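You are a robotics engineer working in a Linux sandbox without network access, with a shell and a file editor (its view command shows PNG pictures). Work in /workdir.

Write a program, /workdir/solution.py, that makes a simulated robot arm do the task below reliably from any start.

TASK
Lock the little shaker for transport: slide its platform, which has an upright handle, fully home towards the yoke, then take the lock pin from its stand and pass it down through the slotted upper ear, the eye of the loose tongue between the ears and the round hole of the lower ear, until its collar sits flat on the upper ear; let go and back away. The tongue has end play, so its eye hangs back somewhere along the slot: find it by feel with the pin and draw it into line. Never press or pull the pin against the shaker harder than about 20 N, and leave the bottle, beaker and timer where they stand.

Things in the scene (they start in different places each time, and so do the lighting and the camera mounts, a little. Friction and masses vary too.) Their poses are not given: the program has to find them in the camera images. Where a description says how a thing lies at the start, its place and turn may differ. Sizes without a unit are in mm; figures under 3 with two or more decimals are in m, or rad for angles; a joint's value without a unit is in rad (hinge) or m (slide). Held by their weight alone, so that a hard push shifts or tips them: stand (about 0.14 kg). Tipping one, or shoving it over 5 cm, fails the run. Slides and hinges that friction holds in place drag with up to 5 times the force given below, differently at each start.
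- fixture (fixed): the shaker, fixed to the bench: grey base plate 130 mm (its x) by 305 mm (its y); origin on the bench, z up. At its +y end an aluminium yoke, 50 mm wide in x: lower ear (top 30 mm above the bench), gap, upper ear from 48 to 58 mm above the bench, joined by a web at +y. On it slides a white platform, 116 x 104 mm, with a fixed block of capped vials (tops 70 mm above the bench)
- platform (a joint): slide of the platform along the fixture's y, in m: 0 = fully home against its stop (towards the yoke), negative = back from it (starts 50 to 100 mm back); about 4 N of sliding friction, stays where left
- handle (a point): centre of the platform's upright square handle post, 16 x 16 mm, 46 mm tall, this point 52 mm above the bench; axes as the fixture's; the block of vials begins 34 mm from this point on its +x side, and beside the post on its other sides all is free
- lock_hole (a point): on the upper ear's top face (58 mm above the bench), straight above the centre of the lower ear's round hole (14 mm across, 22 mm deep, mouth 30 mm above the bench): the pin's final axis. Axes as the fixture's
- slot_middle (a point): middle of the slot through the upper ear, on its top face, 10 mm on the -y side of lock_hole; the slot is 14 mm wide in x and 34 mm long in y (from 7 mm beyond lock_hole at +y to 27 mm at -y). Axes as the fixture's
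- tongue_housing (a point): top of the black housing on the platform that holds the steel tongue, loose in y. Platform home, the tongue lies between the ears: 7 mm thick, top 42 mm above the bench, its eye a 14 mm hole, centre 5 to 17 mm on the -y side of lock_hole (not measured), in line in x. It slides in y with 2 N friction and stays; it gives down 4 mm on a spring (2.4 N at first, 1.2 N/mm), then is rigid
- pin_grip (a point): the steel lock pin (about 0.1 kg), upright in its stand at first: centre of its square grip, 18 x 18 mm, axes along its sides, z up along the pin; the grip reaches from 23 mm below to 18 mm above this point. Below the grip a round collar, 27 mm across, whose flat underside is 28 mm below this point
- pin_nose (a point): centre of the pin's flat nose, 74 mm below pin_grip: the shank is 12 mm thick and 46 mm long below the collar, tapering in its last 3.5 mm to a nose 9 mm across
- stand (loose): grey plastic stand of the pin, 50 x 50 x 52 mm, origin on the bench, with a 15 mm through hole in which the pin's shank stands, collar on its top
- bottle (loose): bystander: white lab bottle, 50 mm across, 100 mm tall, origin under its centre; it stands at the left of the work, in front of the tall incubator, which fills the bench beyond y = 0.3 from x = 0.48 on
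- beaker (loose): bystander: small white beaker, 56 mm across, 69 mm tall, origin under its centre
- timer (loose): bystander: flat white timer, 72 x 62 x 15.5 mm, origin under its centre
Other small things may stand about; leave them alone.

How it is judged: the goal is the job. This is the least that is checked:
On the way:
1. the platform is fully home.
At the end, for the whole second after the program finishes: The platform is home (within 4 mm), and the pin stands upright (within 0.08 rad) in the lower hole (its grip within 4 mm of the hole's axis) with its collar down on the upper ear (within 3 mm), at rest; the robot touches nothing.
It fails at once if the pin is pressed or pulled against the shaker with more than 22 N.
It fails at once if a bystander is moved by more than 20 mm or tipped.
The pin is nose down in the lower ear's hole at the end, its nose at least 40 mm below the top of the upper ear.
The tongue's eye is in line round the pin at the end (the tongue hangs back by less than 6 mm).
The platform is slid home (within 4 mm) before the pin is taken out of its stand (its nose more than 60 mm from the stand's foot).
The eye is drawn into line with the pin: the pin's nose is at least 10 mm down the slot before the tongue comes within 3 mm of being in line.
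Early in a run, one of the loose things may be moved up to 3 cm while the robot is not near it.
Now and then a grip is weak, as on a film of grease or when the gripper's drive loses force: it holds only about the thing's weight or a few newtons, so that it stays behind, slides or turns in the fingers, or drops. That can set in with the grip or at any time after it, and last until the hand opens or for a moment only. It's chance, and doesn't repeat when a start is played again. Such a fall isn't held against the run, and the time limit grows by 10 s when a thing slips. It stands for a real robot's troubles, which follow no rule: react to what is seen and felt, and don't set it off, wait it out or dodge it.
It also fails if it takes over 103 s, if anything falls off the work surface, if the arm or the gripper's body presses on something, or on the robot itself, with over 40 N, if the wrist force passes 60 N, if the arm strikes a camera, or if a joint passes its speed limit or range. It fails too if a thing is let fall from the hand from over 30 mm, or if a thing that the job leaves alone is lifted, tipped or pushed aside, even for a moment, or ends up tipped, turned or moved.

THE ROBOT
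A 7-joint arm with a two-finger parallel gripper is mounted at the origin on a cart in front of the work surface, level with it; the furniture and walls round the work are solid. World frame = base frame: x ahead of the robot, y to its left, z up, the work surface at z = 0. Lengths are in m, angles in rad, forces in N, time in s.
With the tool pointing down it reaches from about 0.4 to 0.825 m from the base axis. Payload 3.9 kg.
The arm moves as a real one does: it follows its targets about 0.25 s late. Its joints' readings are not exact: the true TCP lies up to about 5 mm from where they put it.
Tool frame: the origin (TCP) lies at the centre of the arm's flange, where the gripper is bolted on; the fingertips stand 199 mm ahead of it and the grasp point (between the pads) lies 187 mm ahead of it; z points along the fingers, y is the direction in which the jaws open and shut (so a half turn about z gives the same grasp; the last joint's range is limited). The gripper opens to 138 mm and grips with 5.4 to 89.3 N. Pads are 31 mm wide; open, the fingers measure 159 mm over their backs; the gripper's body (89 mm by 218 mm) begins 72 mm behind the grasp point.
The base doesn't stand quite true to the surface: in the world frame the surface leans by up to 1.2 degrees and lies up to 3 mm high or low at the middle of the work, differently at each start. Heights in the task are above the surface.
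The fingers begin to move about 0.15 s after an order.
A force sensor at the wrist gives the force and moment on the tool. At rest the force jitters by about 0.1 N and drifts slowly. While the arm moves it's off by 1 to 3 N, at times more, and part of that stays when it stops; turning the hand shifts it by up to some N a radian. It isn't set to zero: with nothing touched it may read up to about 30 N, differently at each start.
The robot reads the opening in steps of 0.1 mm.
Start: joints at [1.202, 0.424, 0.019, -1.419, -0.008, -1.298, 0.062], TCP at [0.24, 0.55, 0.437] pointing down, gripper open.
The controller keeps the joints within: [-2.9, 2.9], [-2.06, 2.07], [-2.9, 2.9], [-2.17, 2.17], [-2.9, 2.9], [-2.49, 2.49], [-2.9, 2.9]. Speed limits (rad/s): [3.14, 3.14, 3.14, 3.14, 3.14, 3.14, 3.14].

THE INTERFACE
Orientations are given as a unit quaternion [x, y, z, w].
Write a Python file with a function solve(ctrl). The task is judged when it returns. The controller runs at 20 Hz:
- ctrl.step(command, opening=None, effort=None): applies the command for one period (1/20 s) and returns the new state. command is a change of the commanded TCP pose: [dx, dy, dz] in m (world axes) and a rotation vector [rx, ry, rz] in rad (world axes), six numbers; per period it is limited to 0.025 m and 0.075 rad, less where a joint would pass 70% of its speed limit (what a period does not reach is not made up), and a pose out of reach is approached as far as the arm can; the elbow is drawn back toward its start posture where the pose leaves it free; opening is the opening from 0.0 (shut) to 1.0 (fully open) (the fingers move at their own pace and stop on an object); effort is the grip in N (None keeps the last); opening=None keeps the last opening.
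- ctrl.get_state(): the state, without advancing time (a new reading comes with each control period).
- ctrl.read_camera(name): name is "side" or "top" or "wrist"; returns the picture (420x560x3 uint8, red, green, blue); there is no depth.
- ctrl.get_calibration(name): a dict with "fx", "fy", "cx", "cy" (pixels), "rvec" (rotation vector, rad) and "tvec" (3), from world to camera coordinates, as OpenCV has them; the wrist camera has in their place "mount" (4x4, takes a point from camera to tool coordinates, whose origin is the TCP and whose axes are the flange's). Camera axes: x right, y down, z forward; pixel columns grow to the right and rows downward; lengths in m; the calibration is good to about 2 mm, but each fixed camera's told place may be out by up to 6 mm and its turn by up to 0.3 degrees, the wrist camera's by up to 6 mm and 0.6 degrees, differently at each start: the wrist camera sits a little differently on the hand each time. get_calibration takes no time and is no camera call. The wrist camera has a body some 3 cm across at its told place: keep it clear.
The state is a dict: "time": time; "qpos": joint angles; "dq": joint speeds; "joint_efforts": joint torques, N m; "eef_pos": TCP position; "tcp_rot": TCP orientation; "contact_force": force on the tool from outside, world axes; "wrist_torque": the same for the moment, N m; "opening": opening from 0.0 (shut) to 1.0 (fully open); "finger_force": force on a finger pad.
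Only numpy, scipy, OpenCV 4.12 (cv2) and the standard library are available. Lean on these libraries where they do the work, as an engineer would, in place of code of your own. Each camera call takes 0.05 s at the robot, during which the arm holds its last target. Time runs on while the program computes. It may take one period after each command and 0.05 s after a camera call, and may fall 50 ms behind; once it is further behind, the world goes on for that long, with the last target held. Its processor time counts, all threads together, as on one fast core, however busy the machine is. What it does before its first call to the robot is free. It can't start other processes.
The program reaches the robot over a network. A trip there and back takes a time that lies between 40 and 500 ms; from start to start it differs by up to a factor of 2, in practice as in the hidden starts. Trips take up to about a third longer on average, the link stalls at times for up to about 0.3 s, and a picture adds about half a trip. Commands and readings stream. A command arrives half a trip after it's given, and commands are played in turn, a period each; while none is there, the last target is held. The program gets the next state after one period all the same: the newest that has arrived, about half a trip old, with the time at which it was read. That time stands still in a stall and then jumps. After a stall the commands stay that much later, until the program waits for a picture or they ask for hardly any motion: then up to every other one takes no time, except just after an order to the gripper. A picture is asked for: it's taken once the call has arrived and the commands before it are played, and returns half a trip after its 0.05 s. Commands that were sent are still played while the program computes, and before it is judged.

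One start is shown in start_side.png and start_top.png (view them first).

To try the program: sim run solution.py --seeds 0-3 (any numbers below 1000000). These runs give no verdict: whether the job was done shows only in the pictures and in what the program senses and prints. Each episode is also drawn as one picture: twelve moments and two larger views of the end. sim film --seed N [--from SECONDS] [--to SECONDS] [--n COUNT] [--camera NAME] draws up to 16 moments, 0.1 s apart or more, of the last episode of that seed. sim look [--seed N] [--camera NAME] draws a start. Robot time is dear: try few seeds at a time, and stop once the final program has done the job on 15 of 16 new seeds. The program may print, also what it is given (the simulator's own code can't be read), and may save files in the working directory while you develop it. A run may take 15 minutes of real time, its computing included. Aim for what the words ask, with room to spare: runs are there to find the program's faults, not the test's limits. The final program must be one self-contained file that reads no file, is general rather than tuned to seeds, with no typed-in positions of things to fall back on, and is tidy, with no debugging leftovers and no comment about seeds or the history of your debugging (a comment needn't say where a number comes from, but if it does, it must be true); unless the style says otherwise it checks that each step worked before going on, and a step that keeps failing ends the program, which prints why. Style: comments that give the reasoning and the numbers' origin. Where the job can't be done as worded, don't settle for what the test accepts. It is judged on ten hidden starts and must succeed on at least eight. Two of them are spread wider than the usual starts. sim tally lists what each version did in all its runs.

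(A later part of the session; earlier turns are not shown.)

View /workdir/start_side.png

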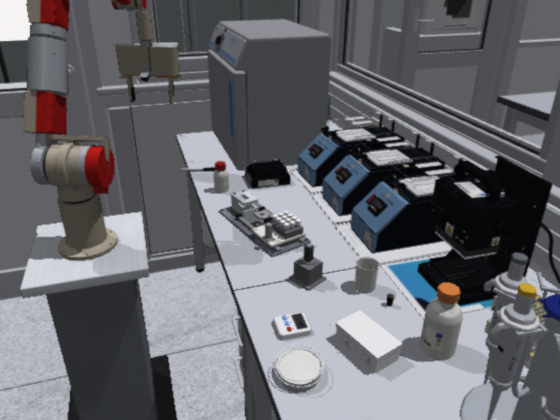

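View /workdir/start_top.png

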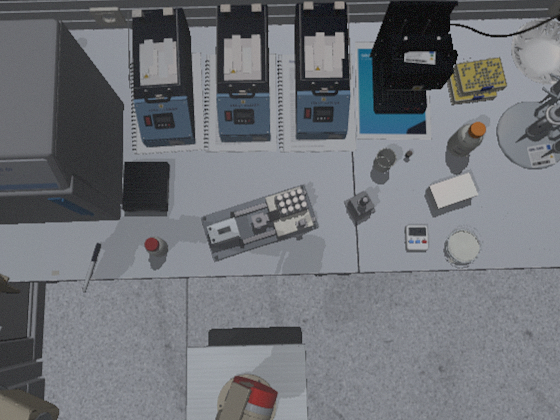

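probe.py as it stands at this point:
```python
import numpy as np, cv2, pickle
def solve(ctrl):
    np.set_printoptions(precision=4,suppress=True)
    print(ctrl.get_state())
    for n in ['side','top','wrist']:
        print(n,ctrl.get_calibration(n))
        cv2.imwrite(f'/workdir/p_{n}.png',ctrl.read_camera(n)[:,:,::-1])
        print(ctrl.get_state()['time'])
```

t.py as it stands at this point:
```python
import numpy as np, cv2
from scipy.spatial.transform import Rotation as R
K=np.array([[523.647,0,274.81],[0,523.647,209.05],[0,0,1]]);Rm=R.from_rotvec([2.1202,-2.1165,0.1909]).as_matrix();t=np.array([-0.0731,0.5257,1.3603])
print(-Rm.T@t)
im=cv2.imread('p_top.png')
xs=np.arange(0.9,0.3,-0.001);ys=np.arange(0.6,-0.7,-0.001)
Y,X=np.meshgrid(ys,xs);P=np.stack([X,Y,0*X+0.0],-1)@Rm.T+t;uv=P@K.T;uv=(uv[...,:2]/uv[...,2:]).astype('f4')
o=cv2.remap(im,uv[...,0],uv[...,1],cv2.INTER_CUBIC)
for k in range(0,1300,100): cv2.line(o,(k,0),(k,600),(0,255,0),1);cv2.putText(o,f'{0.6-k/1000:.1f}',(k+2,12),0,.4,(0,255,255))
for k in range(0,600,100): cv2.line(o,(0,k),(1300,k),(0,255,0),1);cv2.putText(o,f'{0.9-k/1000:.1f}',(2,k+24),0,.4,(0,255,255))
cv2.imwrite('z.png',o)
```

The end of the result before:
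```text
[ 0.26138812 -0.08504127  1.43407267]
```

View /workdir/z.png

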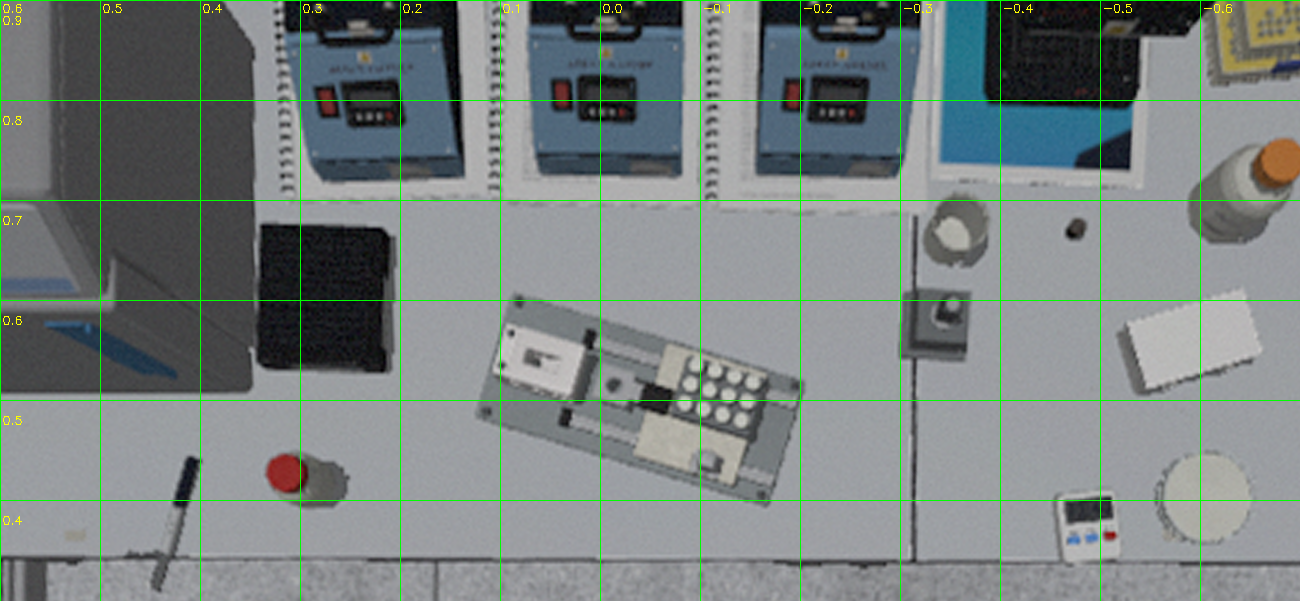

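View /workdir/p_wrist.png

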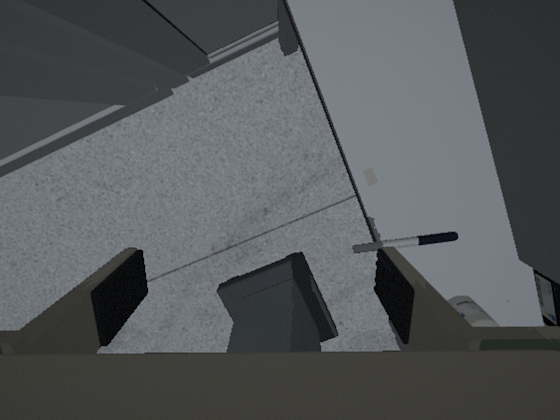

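```bash
cd /workdir; mkdir -p d; cat > probe.py <<'E'
import numpy as np, cv2, pickle
from scipy.spatial.transform import Rotation as R
def down(yaw,tilt=0): return R.from_euler('z',yaw)*R.from_euler('x',np.pi)*R.from_euler('y',tilt)
def solve(ctrl):
    np.set_printoptions(precision=4,suppress=True)
    s=ctrl.get_state(); C=dict(p=s['eef_pos'].copy(),r=R.from_quat(s['tcp_rot'])); log=[];shots=[]
    def step(p,r,**k):
        s=ctrl.step(np.r_[p-C['p'],(r*C['r'].inv()).as_rotvec()],**k);C['p']=p;C['r']=r;log.append((p,r.as_quat(),s));return s
    def move(p,r,v=0.3,w=1.0,wait=0,**k):
        p=np.array(p,float);p0,r0=C['p'],C['r'];rv=(r*r0.inv()).as_rotvec()
        n=int(max(np.linalg.norm(p-p0)/v,np.linalg.norm(rv)/w,0.3)*1.5*20)
        for i in range(1,n+1):
            u=i/n;u=u*u*(3-2*u);step(p0+u*(p-p0),R.from_rotvec(rv*u)*r0,**k)
        for i in range(wait): step(p,r)
    def shot(n='wrist'):
        im=ctrl.read_camera(n);s=step(C['p'],C['r']);shots.append((n,im,s,ctrl.get_calibration(n)));print(len(shots)-1,s['time'],s['eef_pos']-C['p'],s['qpos'],s['contact_force'])
    shot('top');shot('side')
    move([0.36,0.25,0.44],down(0.5))
    for p,y,t in [([0.5,-0.04,0.44],-0.28,0),([0.53,0.05,0.30],-0.28,0),([0.45,0.05,0.30],-0.28,-0.28),([0.43,-0.11,0.31],-0.28,0),([0.41,-0.06,0.33],-0.28,-0.28),([0.5,0.0,0.33],1.29,0),([0.5,0.0,0.33],-1.85,0),([0.575,-0.335,0.34],0,0),([0.52,-0.335,0.34],0,-0.28),([0.575,-0.335,0.34],-1.57,0),([0.575,-0.28,0.34],-1.57,0.2)]:
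        move(p,down(y,t),wait=16);shot()
    move([0.45,-0.27,0.33],down(0),opening=0.13,wait=16);shot()
    move([0.45,-0.27,0.215],down(0),opening=0.0,wait=20);shot()
    f0=ctrl.get_state()['contact_force']
    for i in range(250):
        s=step(C['p']-[0,0,0.00015],C['r'])
        if s['contact_force'][2]-f0[2]>8:break
    move(C['p'],C['r'],wait=30)
    move(C['p']+[0,0,0.05],C['r'],wait=20)
    pickle.dump((log,shots),open('/workdir/d/probe0.pkl','wb'))
E
sim run probe.py --seeds 0; python3 -c "
import pickle,cv2,numpy as np
log,sh=pickle.load(open('d/probe0.pkl','rb'))
I=[s[1][:,:,::-1] for s in sh[2:14]]
cv2.imwrite('z.png',cv2.vconcat([cv2.hconcat(I[k:k+3]) for k in range(0,12,3)]))
np.set_printoptions(precision=2,suppress=True,linewidth=200)
for p,q,s in log[-130::2]: print(round(s['time'],2),p*1e3,s['eef_pos']*1e3,s['contact_force'],s['wrist_torque'])
"
```

View /workdir/z.png

```text
seed 0: ran (48.28 s)
  peaks (forces smoothed over 0.04 s; joint_speed as a share of its limit): {'wrist_N': 16.47, 'joint_speed': 0.37}
  printed:
    0 0.2083 [0.     0.     0.0001] [ 1.2056  0.4243  0.0262 -1.4196 -0.0032 -1.2941  0.0592] [  7.0724  13.6964 -22.9039]
    1 0.5583 [0.     0.0001 0.0001] [ 1.2056  0.4243  0.0262 -1.4195 -0.0032 -1.2941  0.0592] [  6.9384  13.5185 -22.9634]
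    2 4.8417 [ 0.0072 -0.0022  0.0011] [ 0.2223  0.3094 -0.3109 -1.6089  0.0904 -1.2421  0.1849] [  8.3308  11.7743 -23.1898]
    3 6.7333 [ 0.0055 -0.0031 -0.0005] [ 0.263   0.4676 -0.1553 -1.7498  0.0789 -0.9383  0.368 ] [  8.5977  11.9975 -22.977 ]
    4 8.2917 [ 0.0054 -0.0029  0.0005] [ 0.207   0.3904 -0.0871 -1.8692  0.1505 -1.1523  0.333 ] [  8.6352  12.0771 -23.4895]
    5 10.175 [ 0.0051 -0.0036  0.0007] [-0.0281  0.3116 -0.1857 -1.9615  0.0625 -0.8781  0.0457] [  8.837   12.1717 -22.8118]
    6 11.725 [ 0.0054 -0.0025  0.0005] [ 0.0157  0.298  -0.126  -1.9255  0.0818 -1.2024  0.1381] [  8.4091  11.8758 -23.5769]
    7 15.175 [ 0.0054 -0.0031  0.0005] [-0.0038  0.3334  0.0819 -1.8473 -0.0396 -0.9561 -1.183 ] [  6.7329  13.7733 -23.0564]
    8 21.025 [ 0.0055 -0.0032  0.0007] [ 0.2791  0.4066 -0.2948 -1.7759  0.1445 -0.9862  1.7875] [  6.7843  10.2589 -23.0727]
    9 25.075 [ 0.0055 -0.0031  0.0005] [-0.5538  0.6116  0.1286 -1.3593 -0.089  -1.1753 -0.4035] [  8.1694  12.6223 -22.9193]
    10 26.725 [ 0.0051 -0.0034  0.0009] [-0.5127  0.6025  0.0399 -1.4061 -0.1632 -1.3853 -0.4172] [  7.9929  12.0387 -23.711 ]
    11 30.4417 [ 0.0063 -0.0037 -0.0004] [-0.4116  0.6558 -0.1168 -1.3032  0.0749 -1.196   1.0488] [  7.3649  10.0846 -22.9756]
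    12 32.1083 [ 0.0053 -0.0033  0.0006] [-0.2609  0.594  -0.1626 -1.4463 -0.1094 -1.0414  1.2413] [  7.2356  10.2477 -22.4792]
    13 35.6583 [ 0.0044 -0.0025  0.0006] [-0.5601  0.3726  0.1108 -1.7872 -0.0587 -0.9849 -0.4138] [  8.9045  12.2834 -22.9185]
    14 37.5333 [ 0.0046 -0.0027 -0.    ] [-0.499   0.5396  0.031  -1.8803 -0.0368 -0.7233 -0.4339] [  8.8402  11.9823 -22.7817]
seed 0 drawn, picture: /workdir/pics/film_2_0.png
1 run
40.38 [ 450.   -270.    206.45] [ 455.41 -273.18  208.14] [  8.58  12.71 -22.84] [ 0.24 -0.25 -0.04]
40.48 [ 450.   -270.    206.15] [ 455.41 -273.18  207.84] [  8.66  12.64 -22.69] [ 0.22 -0.25 -0.04]
40.59 [ 450.   -270.    205.85] [ 455.41 -273.18  207.53] [  8.65  12.85 -22.86] [ 0.24 -0.25 -0.04]
40.69 [ 450.   -270.    205.55] [ 455.41 -273.18  207.23] [  8.66  12.73 -22.52] [ 0.24 -0.25 -0.04]
40.78 [ 450.   -270.    205.25] [ 455.41 -273.19  206.95] [  8.51  12.79 -22.82] [ 0.24 -0.25 -0.04]
40.89 [ 450.   -270.    204.95] [ 455.41 -273.19  206.63] [  8.3   13.05 -22.67] [ 0.23 -0.23 -0.02]
40.98 [ 450.   -270.    204.65] [ 455.41 -273.19  206.38] [  8.35  12.72 -22.69] [ 0.24 -0.24 -0.04]
41.08 [ 450.   -270.    204.35] [ 455.41 -273.17  206.07] [  8.27  12.81 -22.66] [ 0.23 -0.23 -0.04]
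41.18 [ 450.   -270.    204.05] [ 455.41 -273.19  205.75] [  8.51  12.73 -22.77] [ 0.23 -0.24 -0.04]
41.28 [ 450.   -270.    203.75] [ 455.41 -273.18  205.45] [  8.69  12.7  -22.88] [ 0.22 -0.25 -0.05]
41.39 [ 450.   -270.    203.45] [ 455.41 -273.18  205.13] [  8.78  12.75 -22.82] [ 0.24 -0.25 -0.05]
41.47 [ 450.   -270.    203.15] [ 455.41 -273.18  204.9 ] [  8.78  12.71 -22.95] [ 0.23 -0.24 -0.04]
41.59 [ 450.   -270.    202.85] [ 455.42 -273.18  204.53] [  8.52  12.69 -22.94] [ 0.24 -0.24 -0.04]
41.68 [ 450.   -270.    202.55] [ 455.42 -273.19  204.25] [  8.4   12.85 -23.02] [ 0.24 -0.24 -0.04]
41.77 [ 450.   -270.    202.25] [ 455.42 -273.19  203.99] [  8.41  12.81 -22.96] [ 0.25 -0.23 -0.03]
41.88 [ 450.   -270.    201.95] [ 455.43 -273.2   203.69] [  8.58  12.73 -22.82] [ 0.24 -0.24 -0.04]
41.98 [ 450.   -270.    201.65] [ 455.44 -273.19  203.37] [  8.68  12.55 -22.95] [ 0.23 -0.25 -0.04]
42.09 [ 450.   -270.    201.35] [ 455.45 -273.2   203.05] [  8.65  12.6  -23.12] [ 0.23 -0.25 -0.04]
42.17 [ 450.   -270.    201.05] [ 455.46 -273.21  202.84] [  8.73  12.45 -23.07] [ 0.23 -0.24 -0.05]
42.27 [ 450.   -270.    200.75] [ 455.48 -273.22  202.52] [  8.7   12.34 -23.07] [ 0.22 -0.24 -0.05]
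42.38 [ 450.   -270.    200.45] [ 455.5  -273.23  202.2 ] [  8.45  12.38 -23.06] [ 0.22 -0.24 -0.05]
42.47 [ 450.   -270.    200.15] [ 455.51 -273.24  201.97] [  8.56  12.3  -23.06] [ 0.23 -0.24 -0.04]
42.58 [ 450.   -270.    199.85] [ 455.53 -273.25  201.66] [  8.46  12.3  -22.84] [ 0.22 -0.24 -0.06]
42.68 [ 450.   -270.    199.55] [ 455.56 -273.25  201.35] [  8.87  12.38 -22.9 ] [ 0.22 -0.24 -0.04]
42.78 [ 450.   -270.    199.25] [ 455.58 -273.27  201.06] [  8.86  12.46 -22.9 ] [ 0.23 -0.24 -0.04]
42.89 [ 450.   -270.    198.95] [ 455.6  -273.29  200.76] [  8.79  12.63 -22.84] [ 0.23 -0.25 -0.05]
42.99 [ 450.   -270.    198.65] [ 455.64 -273.3   200.47] [  8.74  12.66 -22.87] [ 0.23 -0.23 -0.04]
43.09 [ 450.   -270.    198.35] [ 455.66 -273.32  200.26] [  8.56  12.47 -21.72] [ 0.27 -0.24 -0.04]
43.18 [ 450.   -270.    198.05] [ 455.66 -273.32  200.22] [  8.38  12.85 -19.88] [ 0.34 -0.22 -0.05]
43.27 [ 450.   -270.    197.75] [ 455.67 -273.31  200.18] [  8.02  13.17 -17.31] [ 0.44 -0.13 -0.04]
43.38 [ 450.   -270.    197.45] [ 455.67 -273.31  200.15] [  7.62  13.71 -14.98] [ 0.55 -0.05 -0.03]
43.48 [ 450.  -270.   197.3] [ 455.67 -273.32  200.13] [  7.4   14.08 -12.81] [ 0.63 -0.01 -0.05]
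43.58 [ 450.  -270.   197.3] [ 455.68 -273.32  200.12] [  7.08  14.36 -11.18] [ 0.69  0.07 -0.04]
43.68 [ 450.  -270.   197.3] [ 455.68 -273.31  200.09] [ 6.7  14.71 -9.22] [ 0.78  0.11 -0.04]
43.78 [ 450.  -270.   197.3] [ 455.68 -273.3   200.09] [ 6.56 14.9  -8.15] [ 0.82  0.14 -0.05]
43.88 [ 450.  -270.   197.3] [ 455.66 -273.3   200.08] [ 6.68 14.83 -7.79] [ 0.83  0.14 -0.05]
43.88 [ 450.  -270.   197.3] [ 455.66 -273.3   200.08] [ 6.68 14.83 -7.79] [ 0.83  0.14 -0.05]
44.08 [ 450.  -270.   197.3] [ 455.64 -273.28  200.07] [ 6.7  14.87 -7.42] [ 0.83  0.14 -0.05]
44.18 [ 450.  -270.   197.3] [ 455.64 -273.28  200.08] [ 6.75 14.86 -7.34] [ 0.83  0.12 -0.04]
44.29 [ 450.  -270.   197.3] [ 455.62 -273.27  200.07] [ 6.8  14.85 -7.17] [ 0.82  0.11 -0.04]
44.38 [ 450.  -270.   197.3] [ 455.62 -273.26  200.08] [ 6.82 14.75 -7.26] [ 0.82  0.12 -0.05]
44.48 [ 450.  -270.   197.3] [ 455.6  -273.26  200.08] [ 6.89 14.82 -7.12] [ 0.82  0.1  -0.05]
44.58 [ 450.  -270.   197.3] [ 455.6  -273.25  200.07] [ 6.91 14.84 -7.02] [ 0.82  0.08 -0.04]
44.69 [ 450.  -270.   197.3] [ 455.59 -273.24  200.07] [ 6.95 14.77 -6.99] [ 0.81  0.08 -0.03]
44.77 [ 450.  -270.   197.3] [ 455.58 -273.23  200.07] [ 6.96 14.77 -6.89] [ 0.81  0.07 -0.05]
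44.88 [ 450.  -270.   197.3] [ 455.56 -273.24  200.07] [ 7.02 14.65 -6.83] [ 0.81  0.04 -0.05]
44.99 [ 450.  -270.   197.3] [ 455.56 -273.24  200.07] [ 7.04 14.65 -6.82] [ 0.79  0.06 -0.04]
45.08 [ 450.  -270.   197.3] [ 455.55 -273.23  200.07] [ 7.07 14.64 -6.72] [ 0.79  0.05 -0.05]
45.19 [ 450.  -270.   197.3] [ 455.55 -273.22  200.07] [ 7.13 14.48 -6.72] [ 0.78  0.05 -0.05]
45.29 [ 450.  -270.   197.3] [ 455.55 -273.21  200.07] [ 7.09 14.64 -6.65] [ 0.78  0.05 -0.05]
45.35 [ 450.  -270.   197.3] [ 455.54 -273.22  200.07] [ 7.13 14.51 -6.6 ] [ 0.79  0.03 -0.04]
45.46 [ 450.   -270.    203.61] [ 455.53 -273.21  200.07] [ 7.15 14.59 -6.59] [ 0.78  0.02 -0.05]
45.56 [ 450.   -270.    218.15] [ 455.53 -273.21  200.07] [ 7.2  14.47 -6.55] [ 0.77  0.02 -0.04]
45.68 [ 450.   -270.    234.34] [ 455.54 -273.21  200.08] [ 6.78 14.64 -7.95] [ 0.8   0.08 -0.04]
45.76 [ 450.   -270.    245.59] [ 455.79 -273.31  200.15] [  8.18  13.4  -14.36] [ 0.45 -0.22 -0.05]
45.88 [ 450.  -270.   247.3] [ 455.56 -273.14  202.21] [  8.24  11.89 -24.36] [ 0.22 -0.24 -0.03]
45.98 [ 450.  -270.   247.3] [ 454.99 -272.82  213.85] [  8.51  12.12 -24.43] [ 0.22 -0.23 -0.04]
46.08 [ 450.  -270.   247.3] [ 455.43 -272.98  227.68] [  8.01  11.84 -22.19] [ 0.2  -0.24 -0.06]
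46.17 [ 450.  -270.   247.3] [ 455.72 -273.14  237.57] [  8.55  12.01 -21.79] [ 0.21 -0.25 -0.03]
46.28 [ 450.  -270.   247.3] [ 455.47 -273.11  243.48] [  8.98  12.09 -23.01] [ 0.23 -0.24 -0.03]
46.39 [ 450.  -270.   247.3] [ 455.34 -273.07  245.92] [  8.22  12.6  -23.02] [ 0.22 -0.24 -0.04]
46.48 [ 450.  -270.   247.3] [ 455.32 -273.08  246.82] [  8.36  12.71 -23.45] [ 0.22 -0.22 -0.05]
46.58 [ 450.  -270.   247.3] [ 455.32 -273.11  247.3 ] [  8.6   12.11 -23.06] [ 0.23 -0.24 -0.04]
46.68 [ 450.  -270.   247.3] [ 455.34 -273.15  247.54] [  8.34  12.31 -23.21] [ 0.22 -0.22 -0.04]
46.79 [ 450.  -270.   247.3] [ 455.35 -273.16  247.69] [  8.51  12.4  -23.04] [ 0.23 -0.24 -0.06]
```

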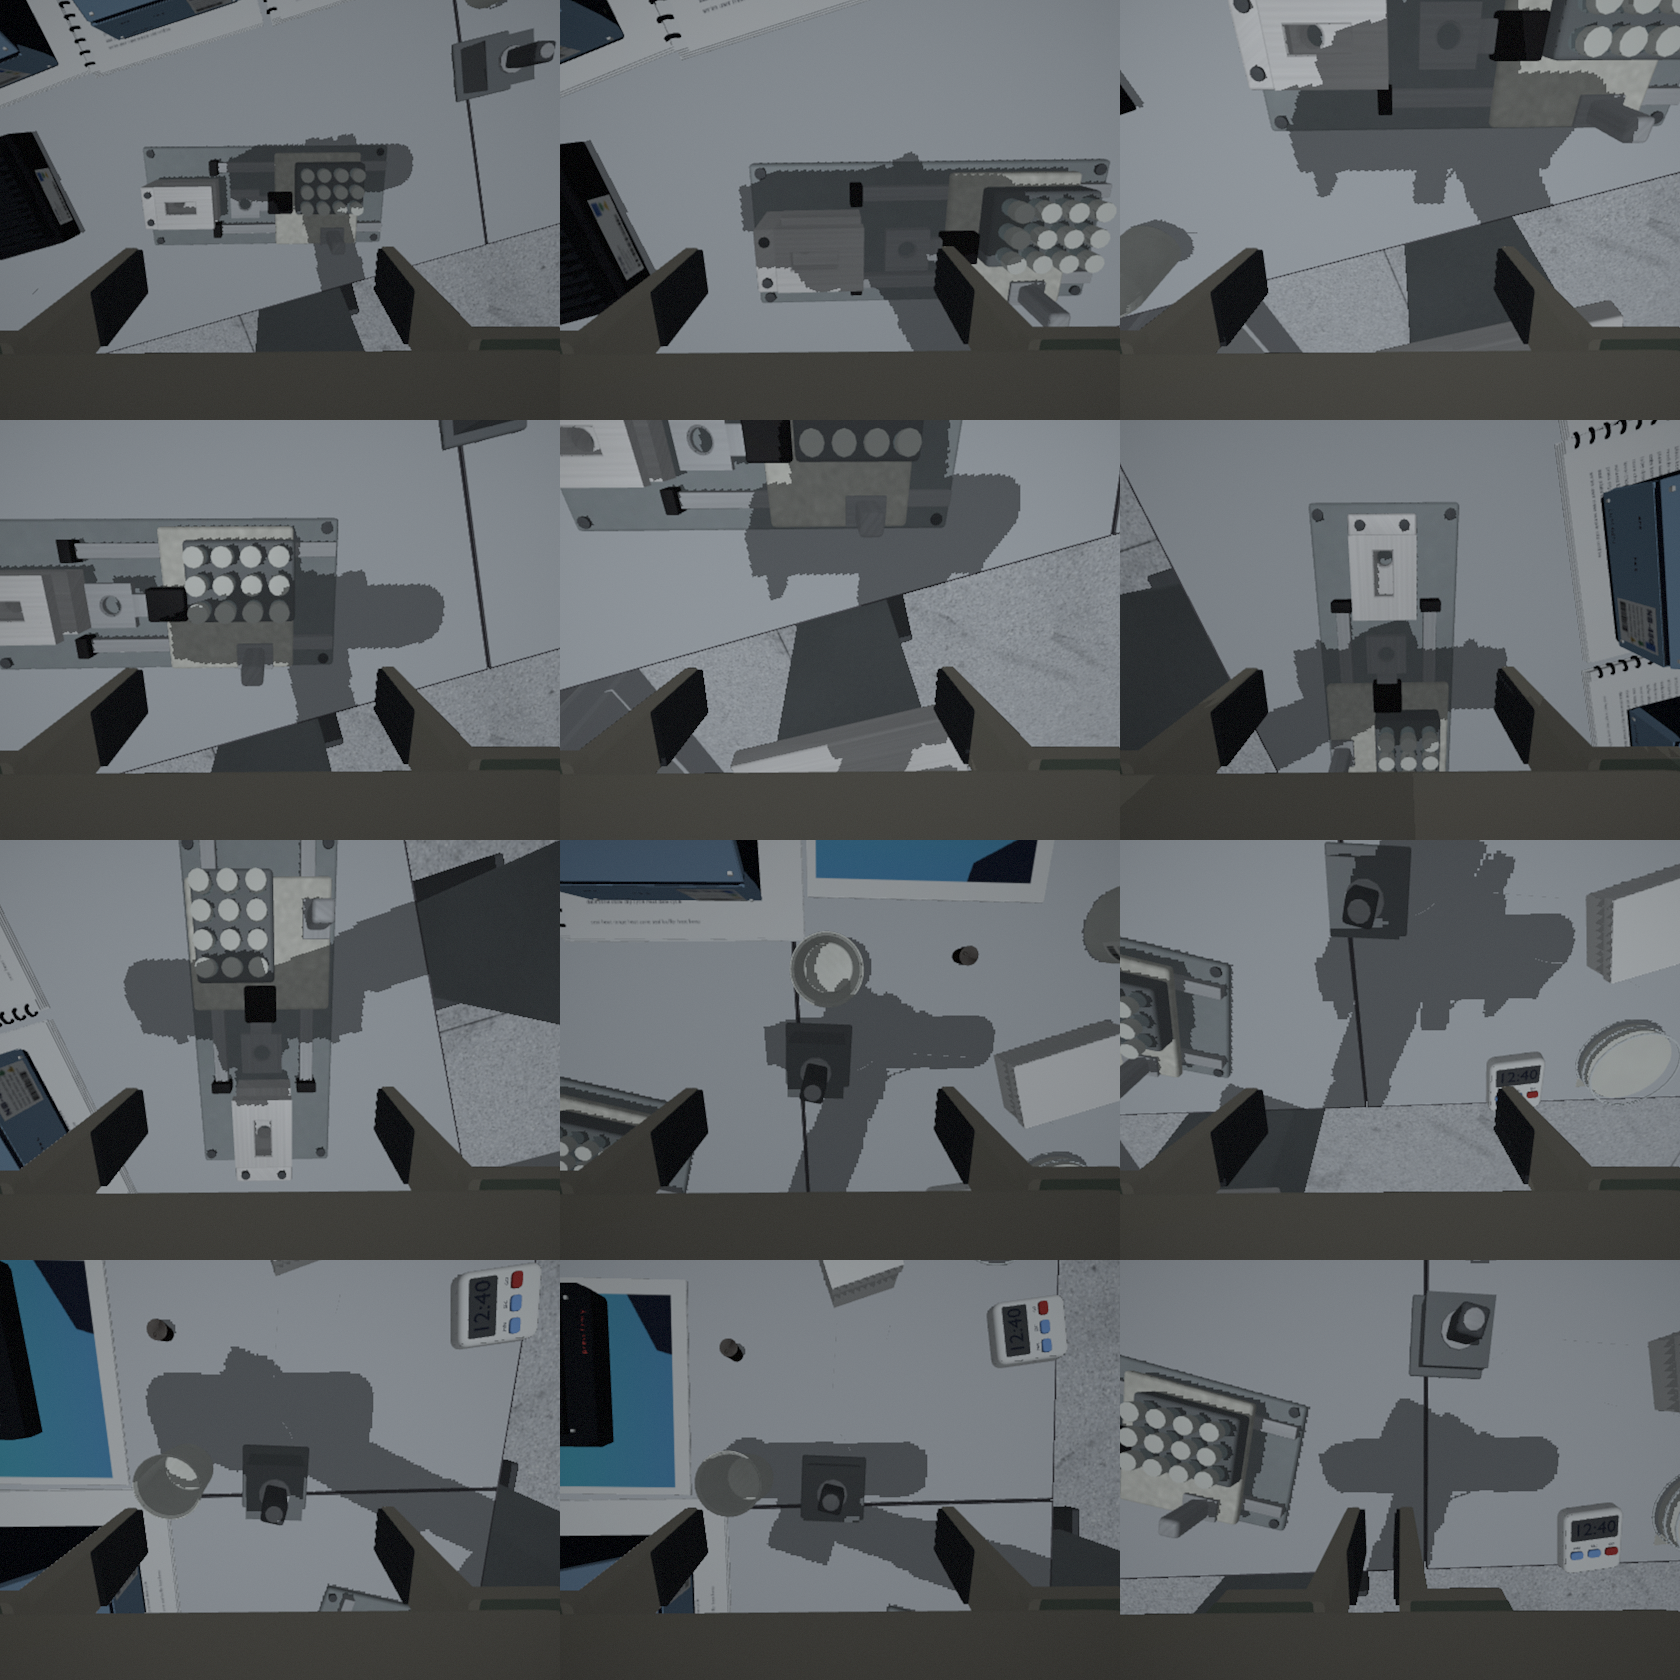

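```bash
cd /workdir; python3 -c "
import pickle,cv2,numpy as np
from scipy.spatial.transform import Rotation as R
log,sh=pickle.load(open('d/probe0.pkl','rb'))
def c(i,x,y,w=130,g=1.5): return cv2.resize(cv2.convertScaleAbs(sh[i][1][y:y+w,x:x+w,::-1],alpha=g),(520,520),interpolation=cv2.INTER_CUBIC)
cv2.imwrite('z.png',cv2.vconcat([cv2.hconcat([c(7,200,80),c(4,110,0),c(5,70,120)]),cv2.hconcat([c(13,270,10,g=2),c(12,210,170,g=3),c(2,430,0,g=2)]),cv2.hconcat([c(5,180,150),c(8,230,20),c(3,420,210)])]))
np.set_printoptions(precision=2,suppress=True,linewidth=200)
for p,q,s in log[:130:3]: print(round(s['time'],2),p*1e3,(s['eef_pos']-p)*1e3,(R.from_quat(s['tcp_rot'])*R.from_quat(q).inv()).as_rotvec()*1e3,s['contact_force'])
for n,im,s,cal in sh: 
  k=[i for i,l in enumerate(log) if l[2]['time']==s['time']][0];print((R.from_quat(s['tcp_rot'])*R.from_quat(log[k][1]).inv()).as_rotvec()*1e3)
"
```

View /workdir/z.png

View /workdir/pics/film_2_0.png

```text
0.21 [234.2  553.27 436.66] [0.01 0.03 0.1 ] [ 0.23 -0.09  0.02] [  7.07  13.7  -22.9 ]
0.65 [235.62 549.86 436.69] [-1.4   3.46  0.1 ] [ 0.4  -0.08  7.54] [  7.06  13.57 -22.93]
0.82 [242.46 533.37 436.88] [-8.24 19.95 -0.08] [ 0.86  0.13 44.03] [  7.03  13.54 -23.1 ]
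0.97 [253.86 505.88 437.18] [-17.8   45.13   2.63] [ 5.89 -2.73 96.79] [  5.74  15.04 -23.14]
1.11 [268.58 470.4  437.57] [-24.06  66.54   2.25] [  0.9   -7.14 143.61] [  7.28  14.71 -23.5 ]
1.24 [285.37 429.92 438.02] [-32.03  87.53   0.97] [ -1.88  -5.87 189.8 ] [  5.97  15.22 -23.32]
1.41 [302.99 387.44 438.48] [-34.91  96.35   1.01] [ -2.9   -5.63 209.33] [  6.66  15.52 -23.82]
1.55 [320.2  345.96 438.94] [-37.14 102.95   1.35] [ -3.09  -5.64 223.99] [  7.05  15.07 -22.81]
1.72 [335.75 308.47 439.36] [-33.49  95.17   1.78] [ -3.49  -5.7  206.98] [  8.24  15.45 -23.41]
1.86 [348.39 277.99 439.69] [-29.83  86.55   1.96] [ -3.81  -5.46 187.97] [  9.13  12.36 -23.25]
2.02 [356.89 257.5  439.92] [-21.51  65.93   1.25] [ -5.5   -3.61 142.03] [  7.98  13.01 -22.99]
2.16 [360. 250. 440.] [-11.13  41.08   0.85] [-6.72 -2.42 86.07] [  7.31  13.26 -23.76]
2.31 [363.46 242.83 440.  ] [-3.13 20.45  0.81] [-8.76 -2.07 40.59] [  8.97  12.42 -22.01]
2.46 [372.92 223.24 440.  ] [-9.61 29.56  0.55] [-8.39  1.07 71.01] [  7.47  14.01 -23.41]
2.61 [386.99 194.09 440.  ] [-22.42  54.31   0.46] [ -5.27  -0.16 140.1 ] [  5.41  16.52 -23.62]
2.77 [404.3  158.24 440.  ] [-30.08  70.98   0.55] [ -7.73  -0.39 189.98] [  8.85  15.49 -24.26]
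2.92 [423.45 118.58 440.  ] [-36.28  84.27   0.91] [ -8.17  -0.33 225.92] [  9.49  13.73 -23.35]
3.05 [443.06  77.95 440.  ] [-43.48  95.1    1.31] [ -6.53   0.2  256.9 ] [  8.09  12.07 -21.1 ]
3.22 [461.74  39.24 440.  ] [-44.38  91.99  -0.41] [ -7.35   8.8  248.93] [  7.3   11.4  -22.11]
3.36 [478.12   5.31 440.  ] [-42.33  89.39  -0.34] [ -5.91   5.79 239.95] [  8.24  11.07 -23.73]
3.51 [490.81 -20.97 440.  ] [-36.16  77.17  -0.25] [ -5.48   4.75 205.66] [  9.51  12.77 -24.31]
3.66 [498.43 -36.74 440.  ] [-26.88  57.45  -0.16] [ -5.46   5.11 153.6 ] [  7.8   11.41 -23.98]
3.81 [500. -40. 440.] [-14.62  30.19  -0.16] [-5.5   5.35 81.14] [  9.52  11.41 -23.61]
3.97 [500. -40. 440.] [-5.6   2.77  0.17] [-7.63  5.22 11.35] [  8.6   10.21 -24.01]
4.11 [500. -40. 440.] [ 0.14 -3.75  0.65] [ -6.68   4.49 -14.01] [  9.25  11.63 -22.97]
4.26 [500. -40. 440.] [ 3.35 -3.3   0.44] [ -3.24   4.56 -15.09] [  9.11  11.37 -22.94]
4.41 [500. -40. 440.] [ 5.13 -1.11 -0.26] [-5.25  6.43 -9.32] [  7.83  12.08 -23.51]
4.57 [500. -40. 440.] [ 6.94  1.8  -1.26] [-5.73  8.07 -3.01] [  9.44  13.04 -23.31]
4.96 [501.29 -36.13 433.98] [ 5.79 -6.74  8.12] [ -7.27   1.91 -10.31] [  8.68  12.01 -22.84]
5.11 [506.96 -19.13 407.53] [ -0.82 -23.99  33.61] [ -7.04   3.62 -11.24] [  8.07  11.58 -22.97]
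5.24 [515.   5. 370.] [ -8.7  -45.76  66.97] [ -6.42   0.75 -13.26] [  8.68  10.79 -22.42]
5.4 [523.04  29.13 332.47] [-13.52 -60.77  85.67] [ -6.42   2.63 -19.92] [  7.5   12.18 -24.27]
5.56 [528.71  46.13 306.02] [-11.44 -58.66  80.18] [ -9.18   3.87 -20.84] [  8.77  11.86 -21.36]
5.7 [530.  50. 300.] [ -4.95 -39.63  53.37] [ -9.22   3.79 -16.44] [  8.83  11.16 -22.59]
5.85 [530.  50. 300.] [  1.79 -16.61  24.58] [-7.31 -0.63 -7.27] [  9.67  13.45 -24.19]
6.0 [530.  50. 300.] [ 4.25 -8.27  9.49] [-7.77  1.48 -9.63] [  9.41  13.05 -23.15]
6.15 [530.  50. 300.] [ 4.99 -4.28  3.79] [ -5.96   2.88 -10.75] [  8.48  12.11 -22.96]
6.31 [530.  50. 300.] [ 5.19 -2.48  1.64] [ -5.08   3.97 -10.43] [  8.4   11.7  -23.29]
6.46 [530.  50. 300.] [ 5.35 -2.68  0.8 ] [ -6.12   4.79 -10.57] [  8.64  11.83 -23.12]
6.84 [519.9  50.  300. ] [15.66 -3.17 -0.73] [-17.26 -26.5  -11.  ] [  8.44  12.09 -23.08]
6.99 [483.36  50.   300.  ] [52.02 -3.13 -1.19] [ -52.96 -148.21  -10.22] [  8.83  12.04 -22.68]
7.14 [452.74  50.   300.  ] [72.39 -3.61 -1.64] [ -75.93 -215.41   -8.89] [  9.55  12.37 -21.43]
7.29 [450.  50. 300.] [49.89 -3.79 -1.39] [ -55.24 -140.9    -9.21] [  7.97  11.23 -23.98]
7.42 [450.  50. 300.] [26.07 -3.89 -1.19] [-33.25 -61.66  -9.07] [  6.12  12.8  -23.05]
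[ 0.23 -0.09  0.02]
[ 0.31 -0.11  0.03]
[-7.44  4.06 -9.16]
[ -7.13   6.98 -11.09]
[-7.51  5.74 -9.55]
[ -7.63   5.2  -10.89]
[-9.11  5.78 -6.9 ]
[ -5.05  -6.67 -10.67]
[  5.1    6.61 -11.24]
[ -7.93   3.05 -10.52]
[-12.55   3.7   -7.46]
[  3.07   8.7  -11.24]
[  2.7    5.73 -12.55]
[ -7.68   3.92 -10.57]
[ -7.03   4.8  -10.86]
```

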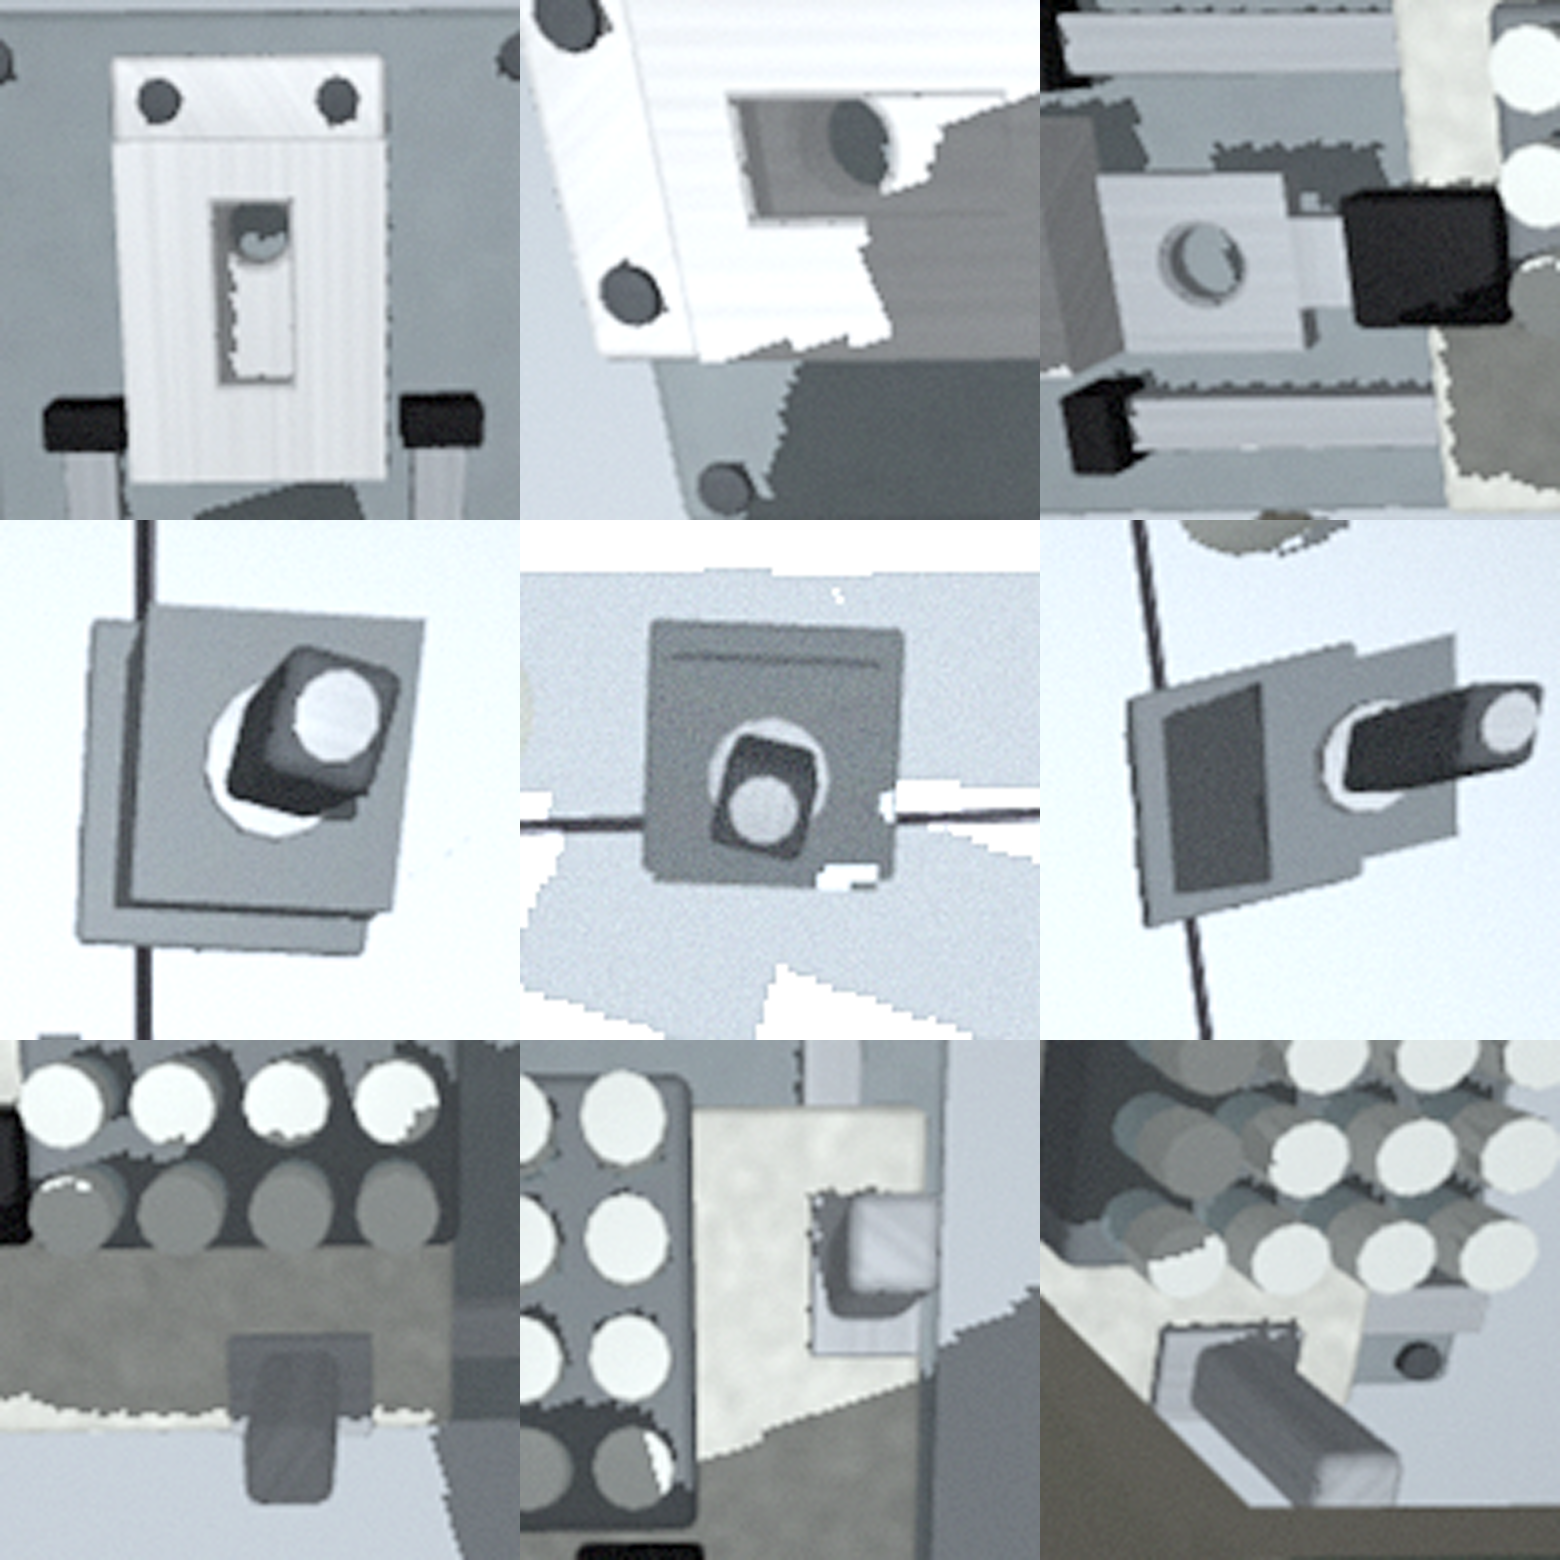

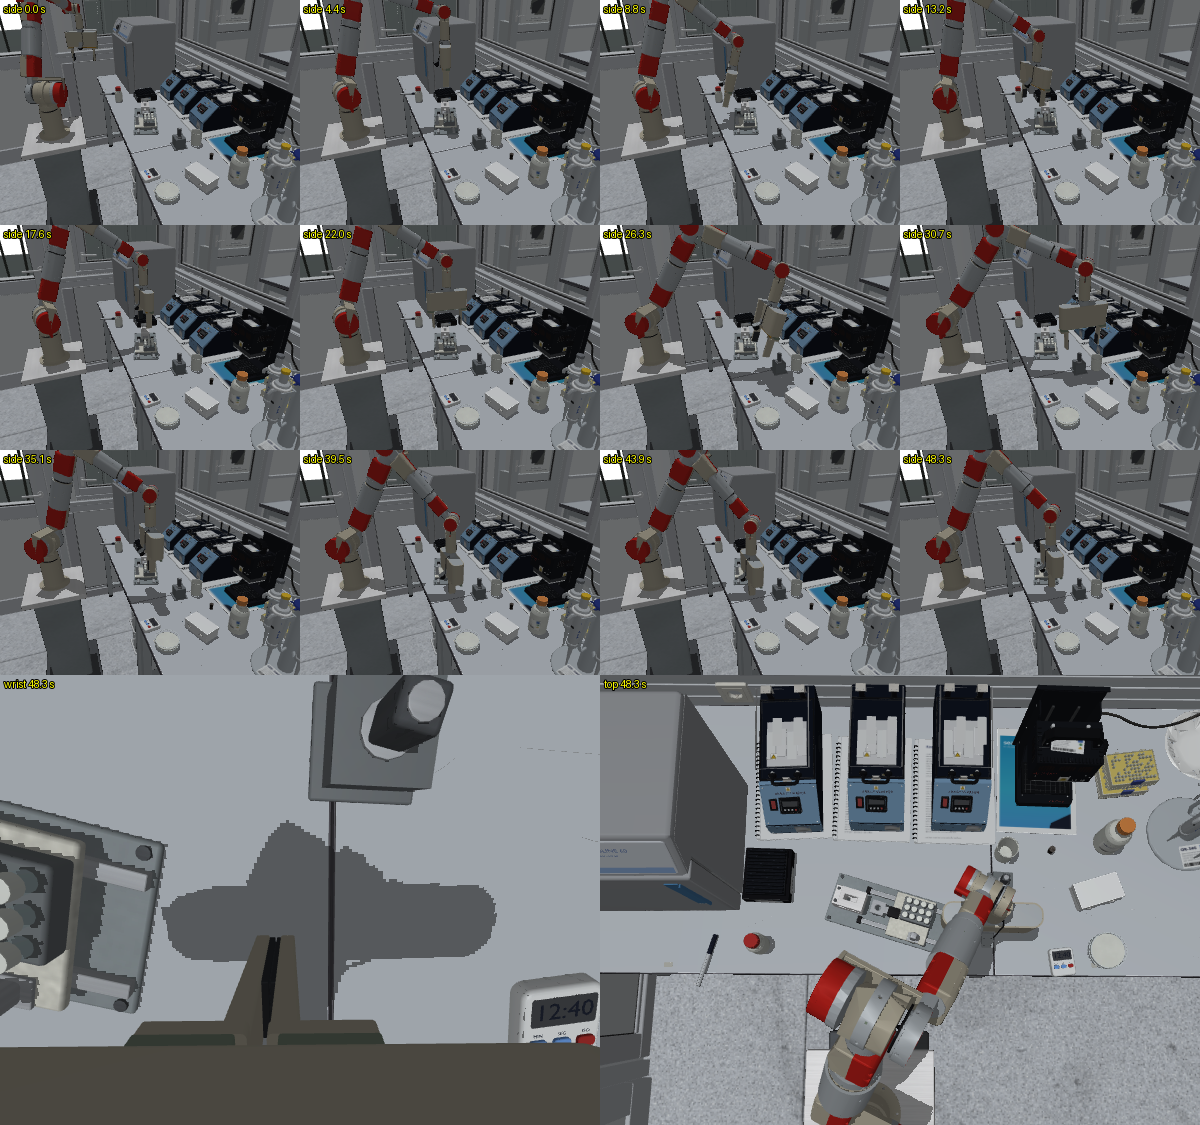

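```bash
cd /workdir; cat > t.py <<'E'
import numpy as np, cv2, pickle
from scipy.spatial.transform import Rotation as R
from scipy.optimize import least_squares
np.set_printoptions(precision=2,suppress=True,linewidth=200)
log,sh=pickle.load(open('d/probe0.pkl','rb'))
def T(r,p):
    M=np.eye(4);M[:3,:3]=r.as_matrix();M[:3,3]=p;return M
def E(x): return T(R.from_rotvec(x[3:6]),x[:3])
def proj(i,P,dm=np.zeros(6)):
    n,im,s,c=sh[i];M=np.linalg.inv(T(R.from_quat(s['tcp_rot']),s['eef_pos'])@c['mount']@E(dm));q=P@M[:3,:3].T+M[:3,3]
    return q[...,:2]/q[...,2:]*c['fx']+[c['cx'],c['cy']]
off={2:(0,0),3:(560,0),4:(1120,0),5:(0,420),6:(560,420),7:(1120,420),8:(0,840)}
obs={ # mosaic pixels
'yb+':{2:(149,196),3:(764,242),4:(1242,5),7:(1404,525),8:(245,1175)},
'yb-':{2:(149,223),3:(767,283),4:(1258,73),7:(1360,525),8:(282,1174)},
'p++':{2:(150,153),3:(760,173),5:None,7:(1451,513),8:(213,1152)},
'p-+':{2:(160,239),3:(771,296),4:(1282,122),5:(6,663),6:(585,522),7:(1318,513),8:(321,1152)},
'p+-':{2:(381,151),3:(1101,170),5:(327,526),8:(188,844)},
'p--':{2:(373,237),3:(1075,289),4:(1658,116),5:(325,658),6:(937,519),8:(328,844)},
'v++':{2:(308,175),5:(193,556),8:(205,968)},'v+-':{2:(357,174),3:(1105,212),5:(279,556),8:(198,880)},
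'v--':{2:(355,209),3:(1093,263),5:(280,611),6:(908,442),8:(255,880)},'v-+':{2:(309,210),4:(1597,41),5:(196,611),6:(811,442),8:(260,968)},
'h':{5:(252,675),6:(871,523),8:(321,912),3:(1059,319)}}
names=list(obs)
def res(x):
    r=[x[:3]/.003*.5,x[3:6]/.006*.5]
    for k,n in enumerate(names):
        for i,u in obs[n].items():
            if u: r.append(proj(i,x[6+3*k:9+3*k],x[:6])-(np.array(u)-off[i]))
    return np.concatenate(r)
o=least_squares(res,np.r_[np.zeros(6),np.tile([.5,0,.03],len(names))],loss='soft_l1')
print(o.x[:6]*1e3,np.std(o.fun));P=dict(zip(names,o.x[6:].reshape(-1,3)))
ey=P['p++']+P['p-+']-P['p+-']-P['p--'];ey/=np.linalg.norm(ey);ex=P['p++']-P['p-+']+P['p+-']-P['p--'];ex-=ey*(ex@ey);ex/=np.linalg.norm(ex);A=np.c_[ex,ey,np.cross(ex,ey)]
O=(P['yb+']+P['yb-'])/2-A@[0,.018,.060];print(O,A)
for n in names: print(n,(P[n]-O)@A*1e3)
def rect(i,z,x0,x1,y0,y1,s=4):
    Y,X=np.meshgrid(np.arange(y1,y0,-1/s),np.arange(x1,x0,-1/s));u=proj(i,np.stack([X,Y,0*X+z],-1)*1e-3@A.T+O,o.x[:6]).astype('f4')
    im=cv2.convertScaleAbs(cv2.remap(sh[i][1][:,:,::-1].copy(),u[...,0],u[...,1],cv2.INTER_CUBIC),alpha=1.4)
    for y in range(y1,y0,-20): cv2.line(im,((y1-y)*s,0),((y1-y)*s,8),(0,255,0));cv2.putText(im,str(y),((y1-y)*s,20),0,.4,(0,255,255))
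    return im
cv2.imwrite('z.png',cv2.vconcat([rect(7,58,-40,40,-280,60),rect(2,8,-70,70,-280,60),rect(5,26,-70,70,-280,60)]))
pickle.dump((o.x[:6],O,A),open('d/ba0.pkl','wb'))
E
python3 t.py
```

View /workdir/z.png

```text
[-3.57 -4.27 -0.28 -0.9   5.63  4.52] 1.0005624086073113
[0.53 0.07 0.  ] [[ 0.96  0.28  0.02]
 [-0.28  0.96 -0.02]
 [-0.02  0.01  1.  ]]
yb+ [15.88 17.83 60.43]
yb- [-15.88  18.17  59.57]
p++ [58.21 28.86  7.84]
p-+ [-56.07  29.07   8.11]
p+- [  58.23 -258.82    8.11]
p-- [ -56.09 -257.38    7.84]
v++ [  38.  -161.    64.6]
v+- [  37.47 -217.91   67.3 ]
v-- [  -0.67 -216.96   67.5 ]
v-+ [  -0.86 -160.42   67.34]
h [ -44.86 -196.8    71.33]
```

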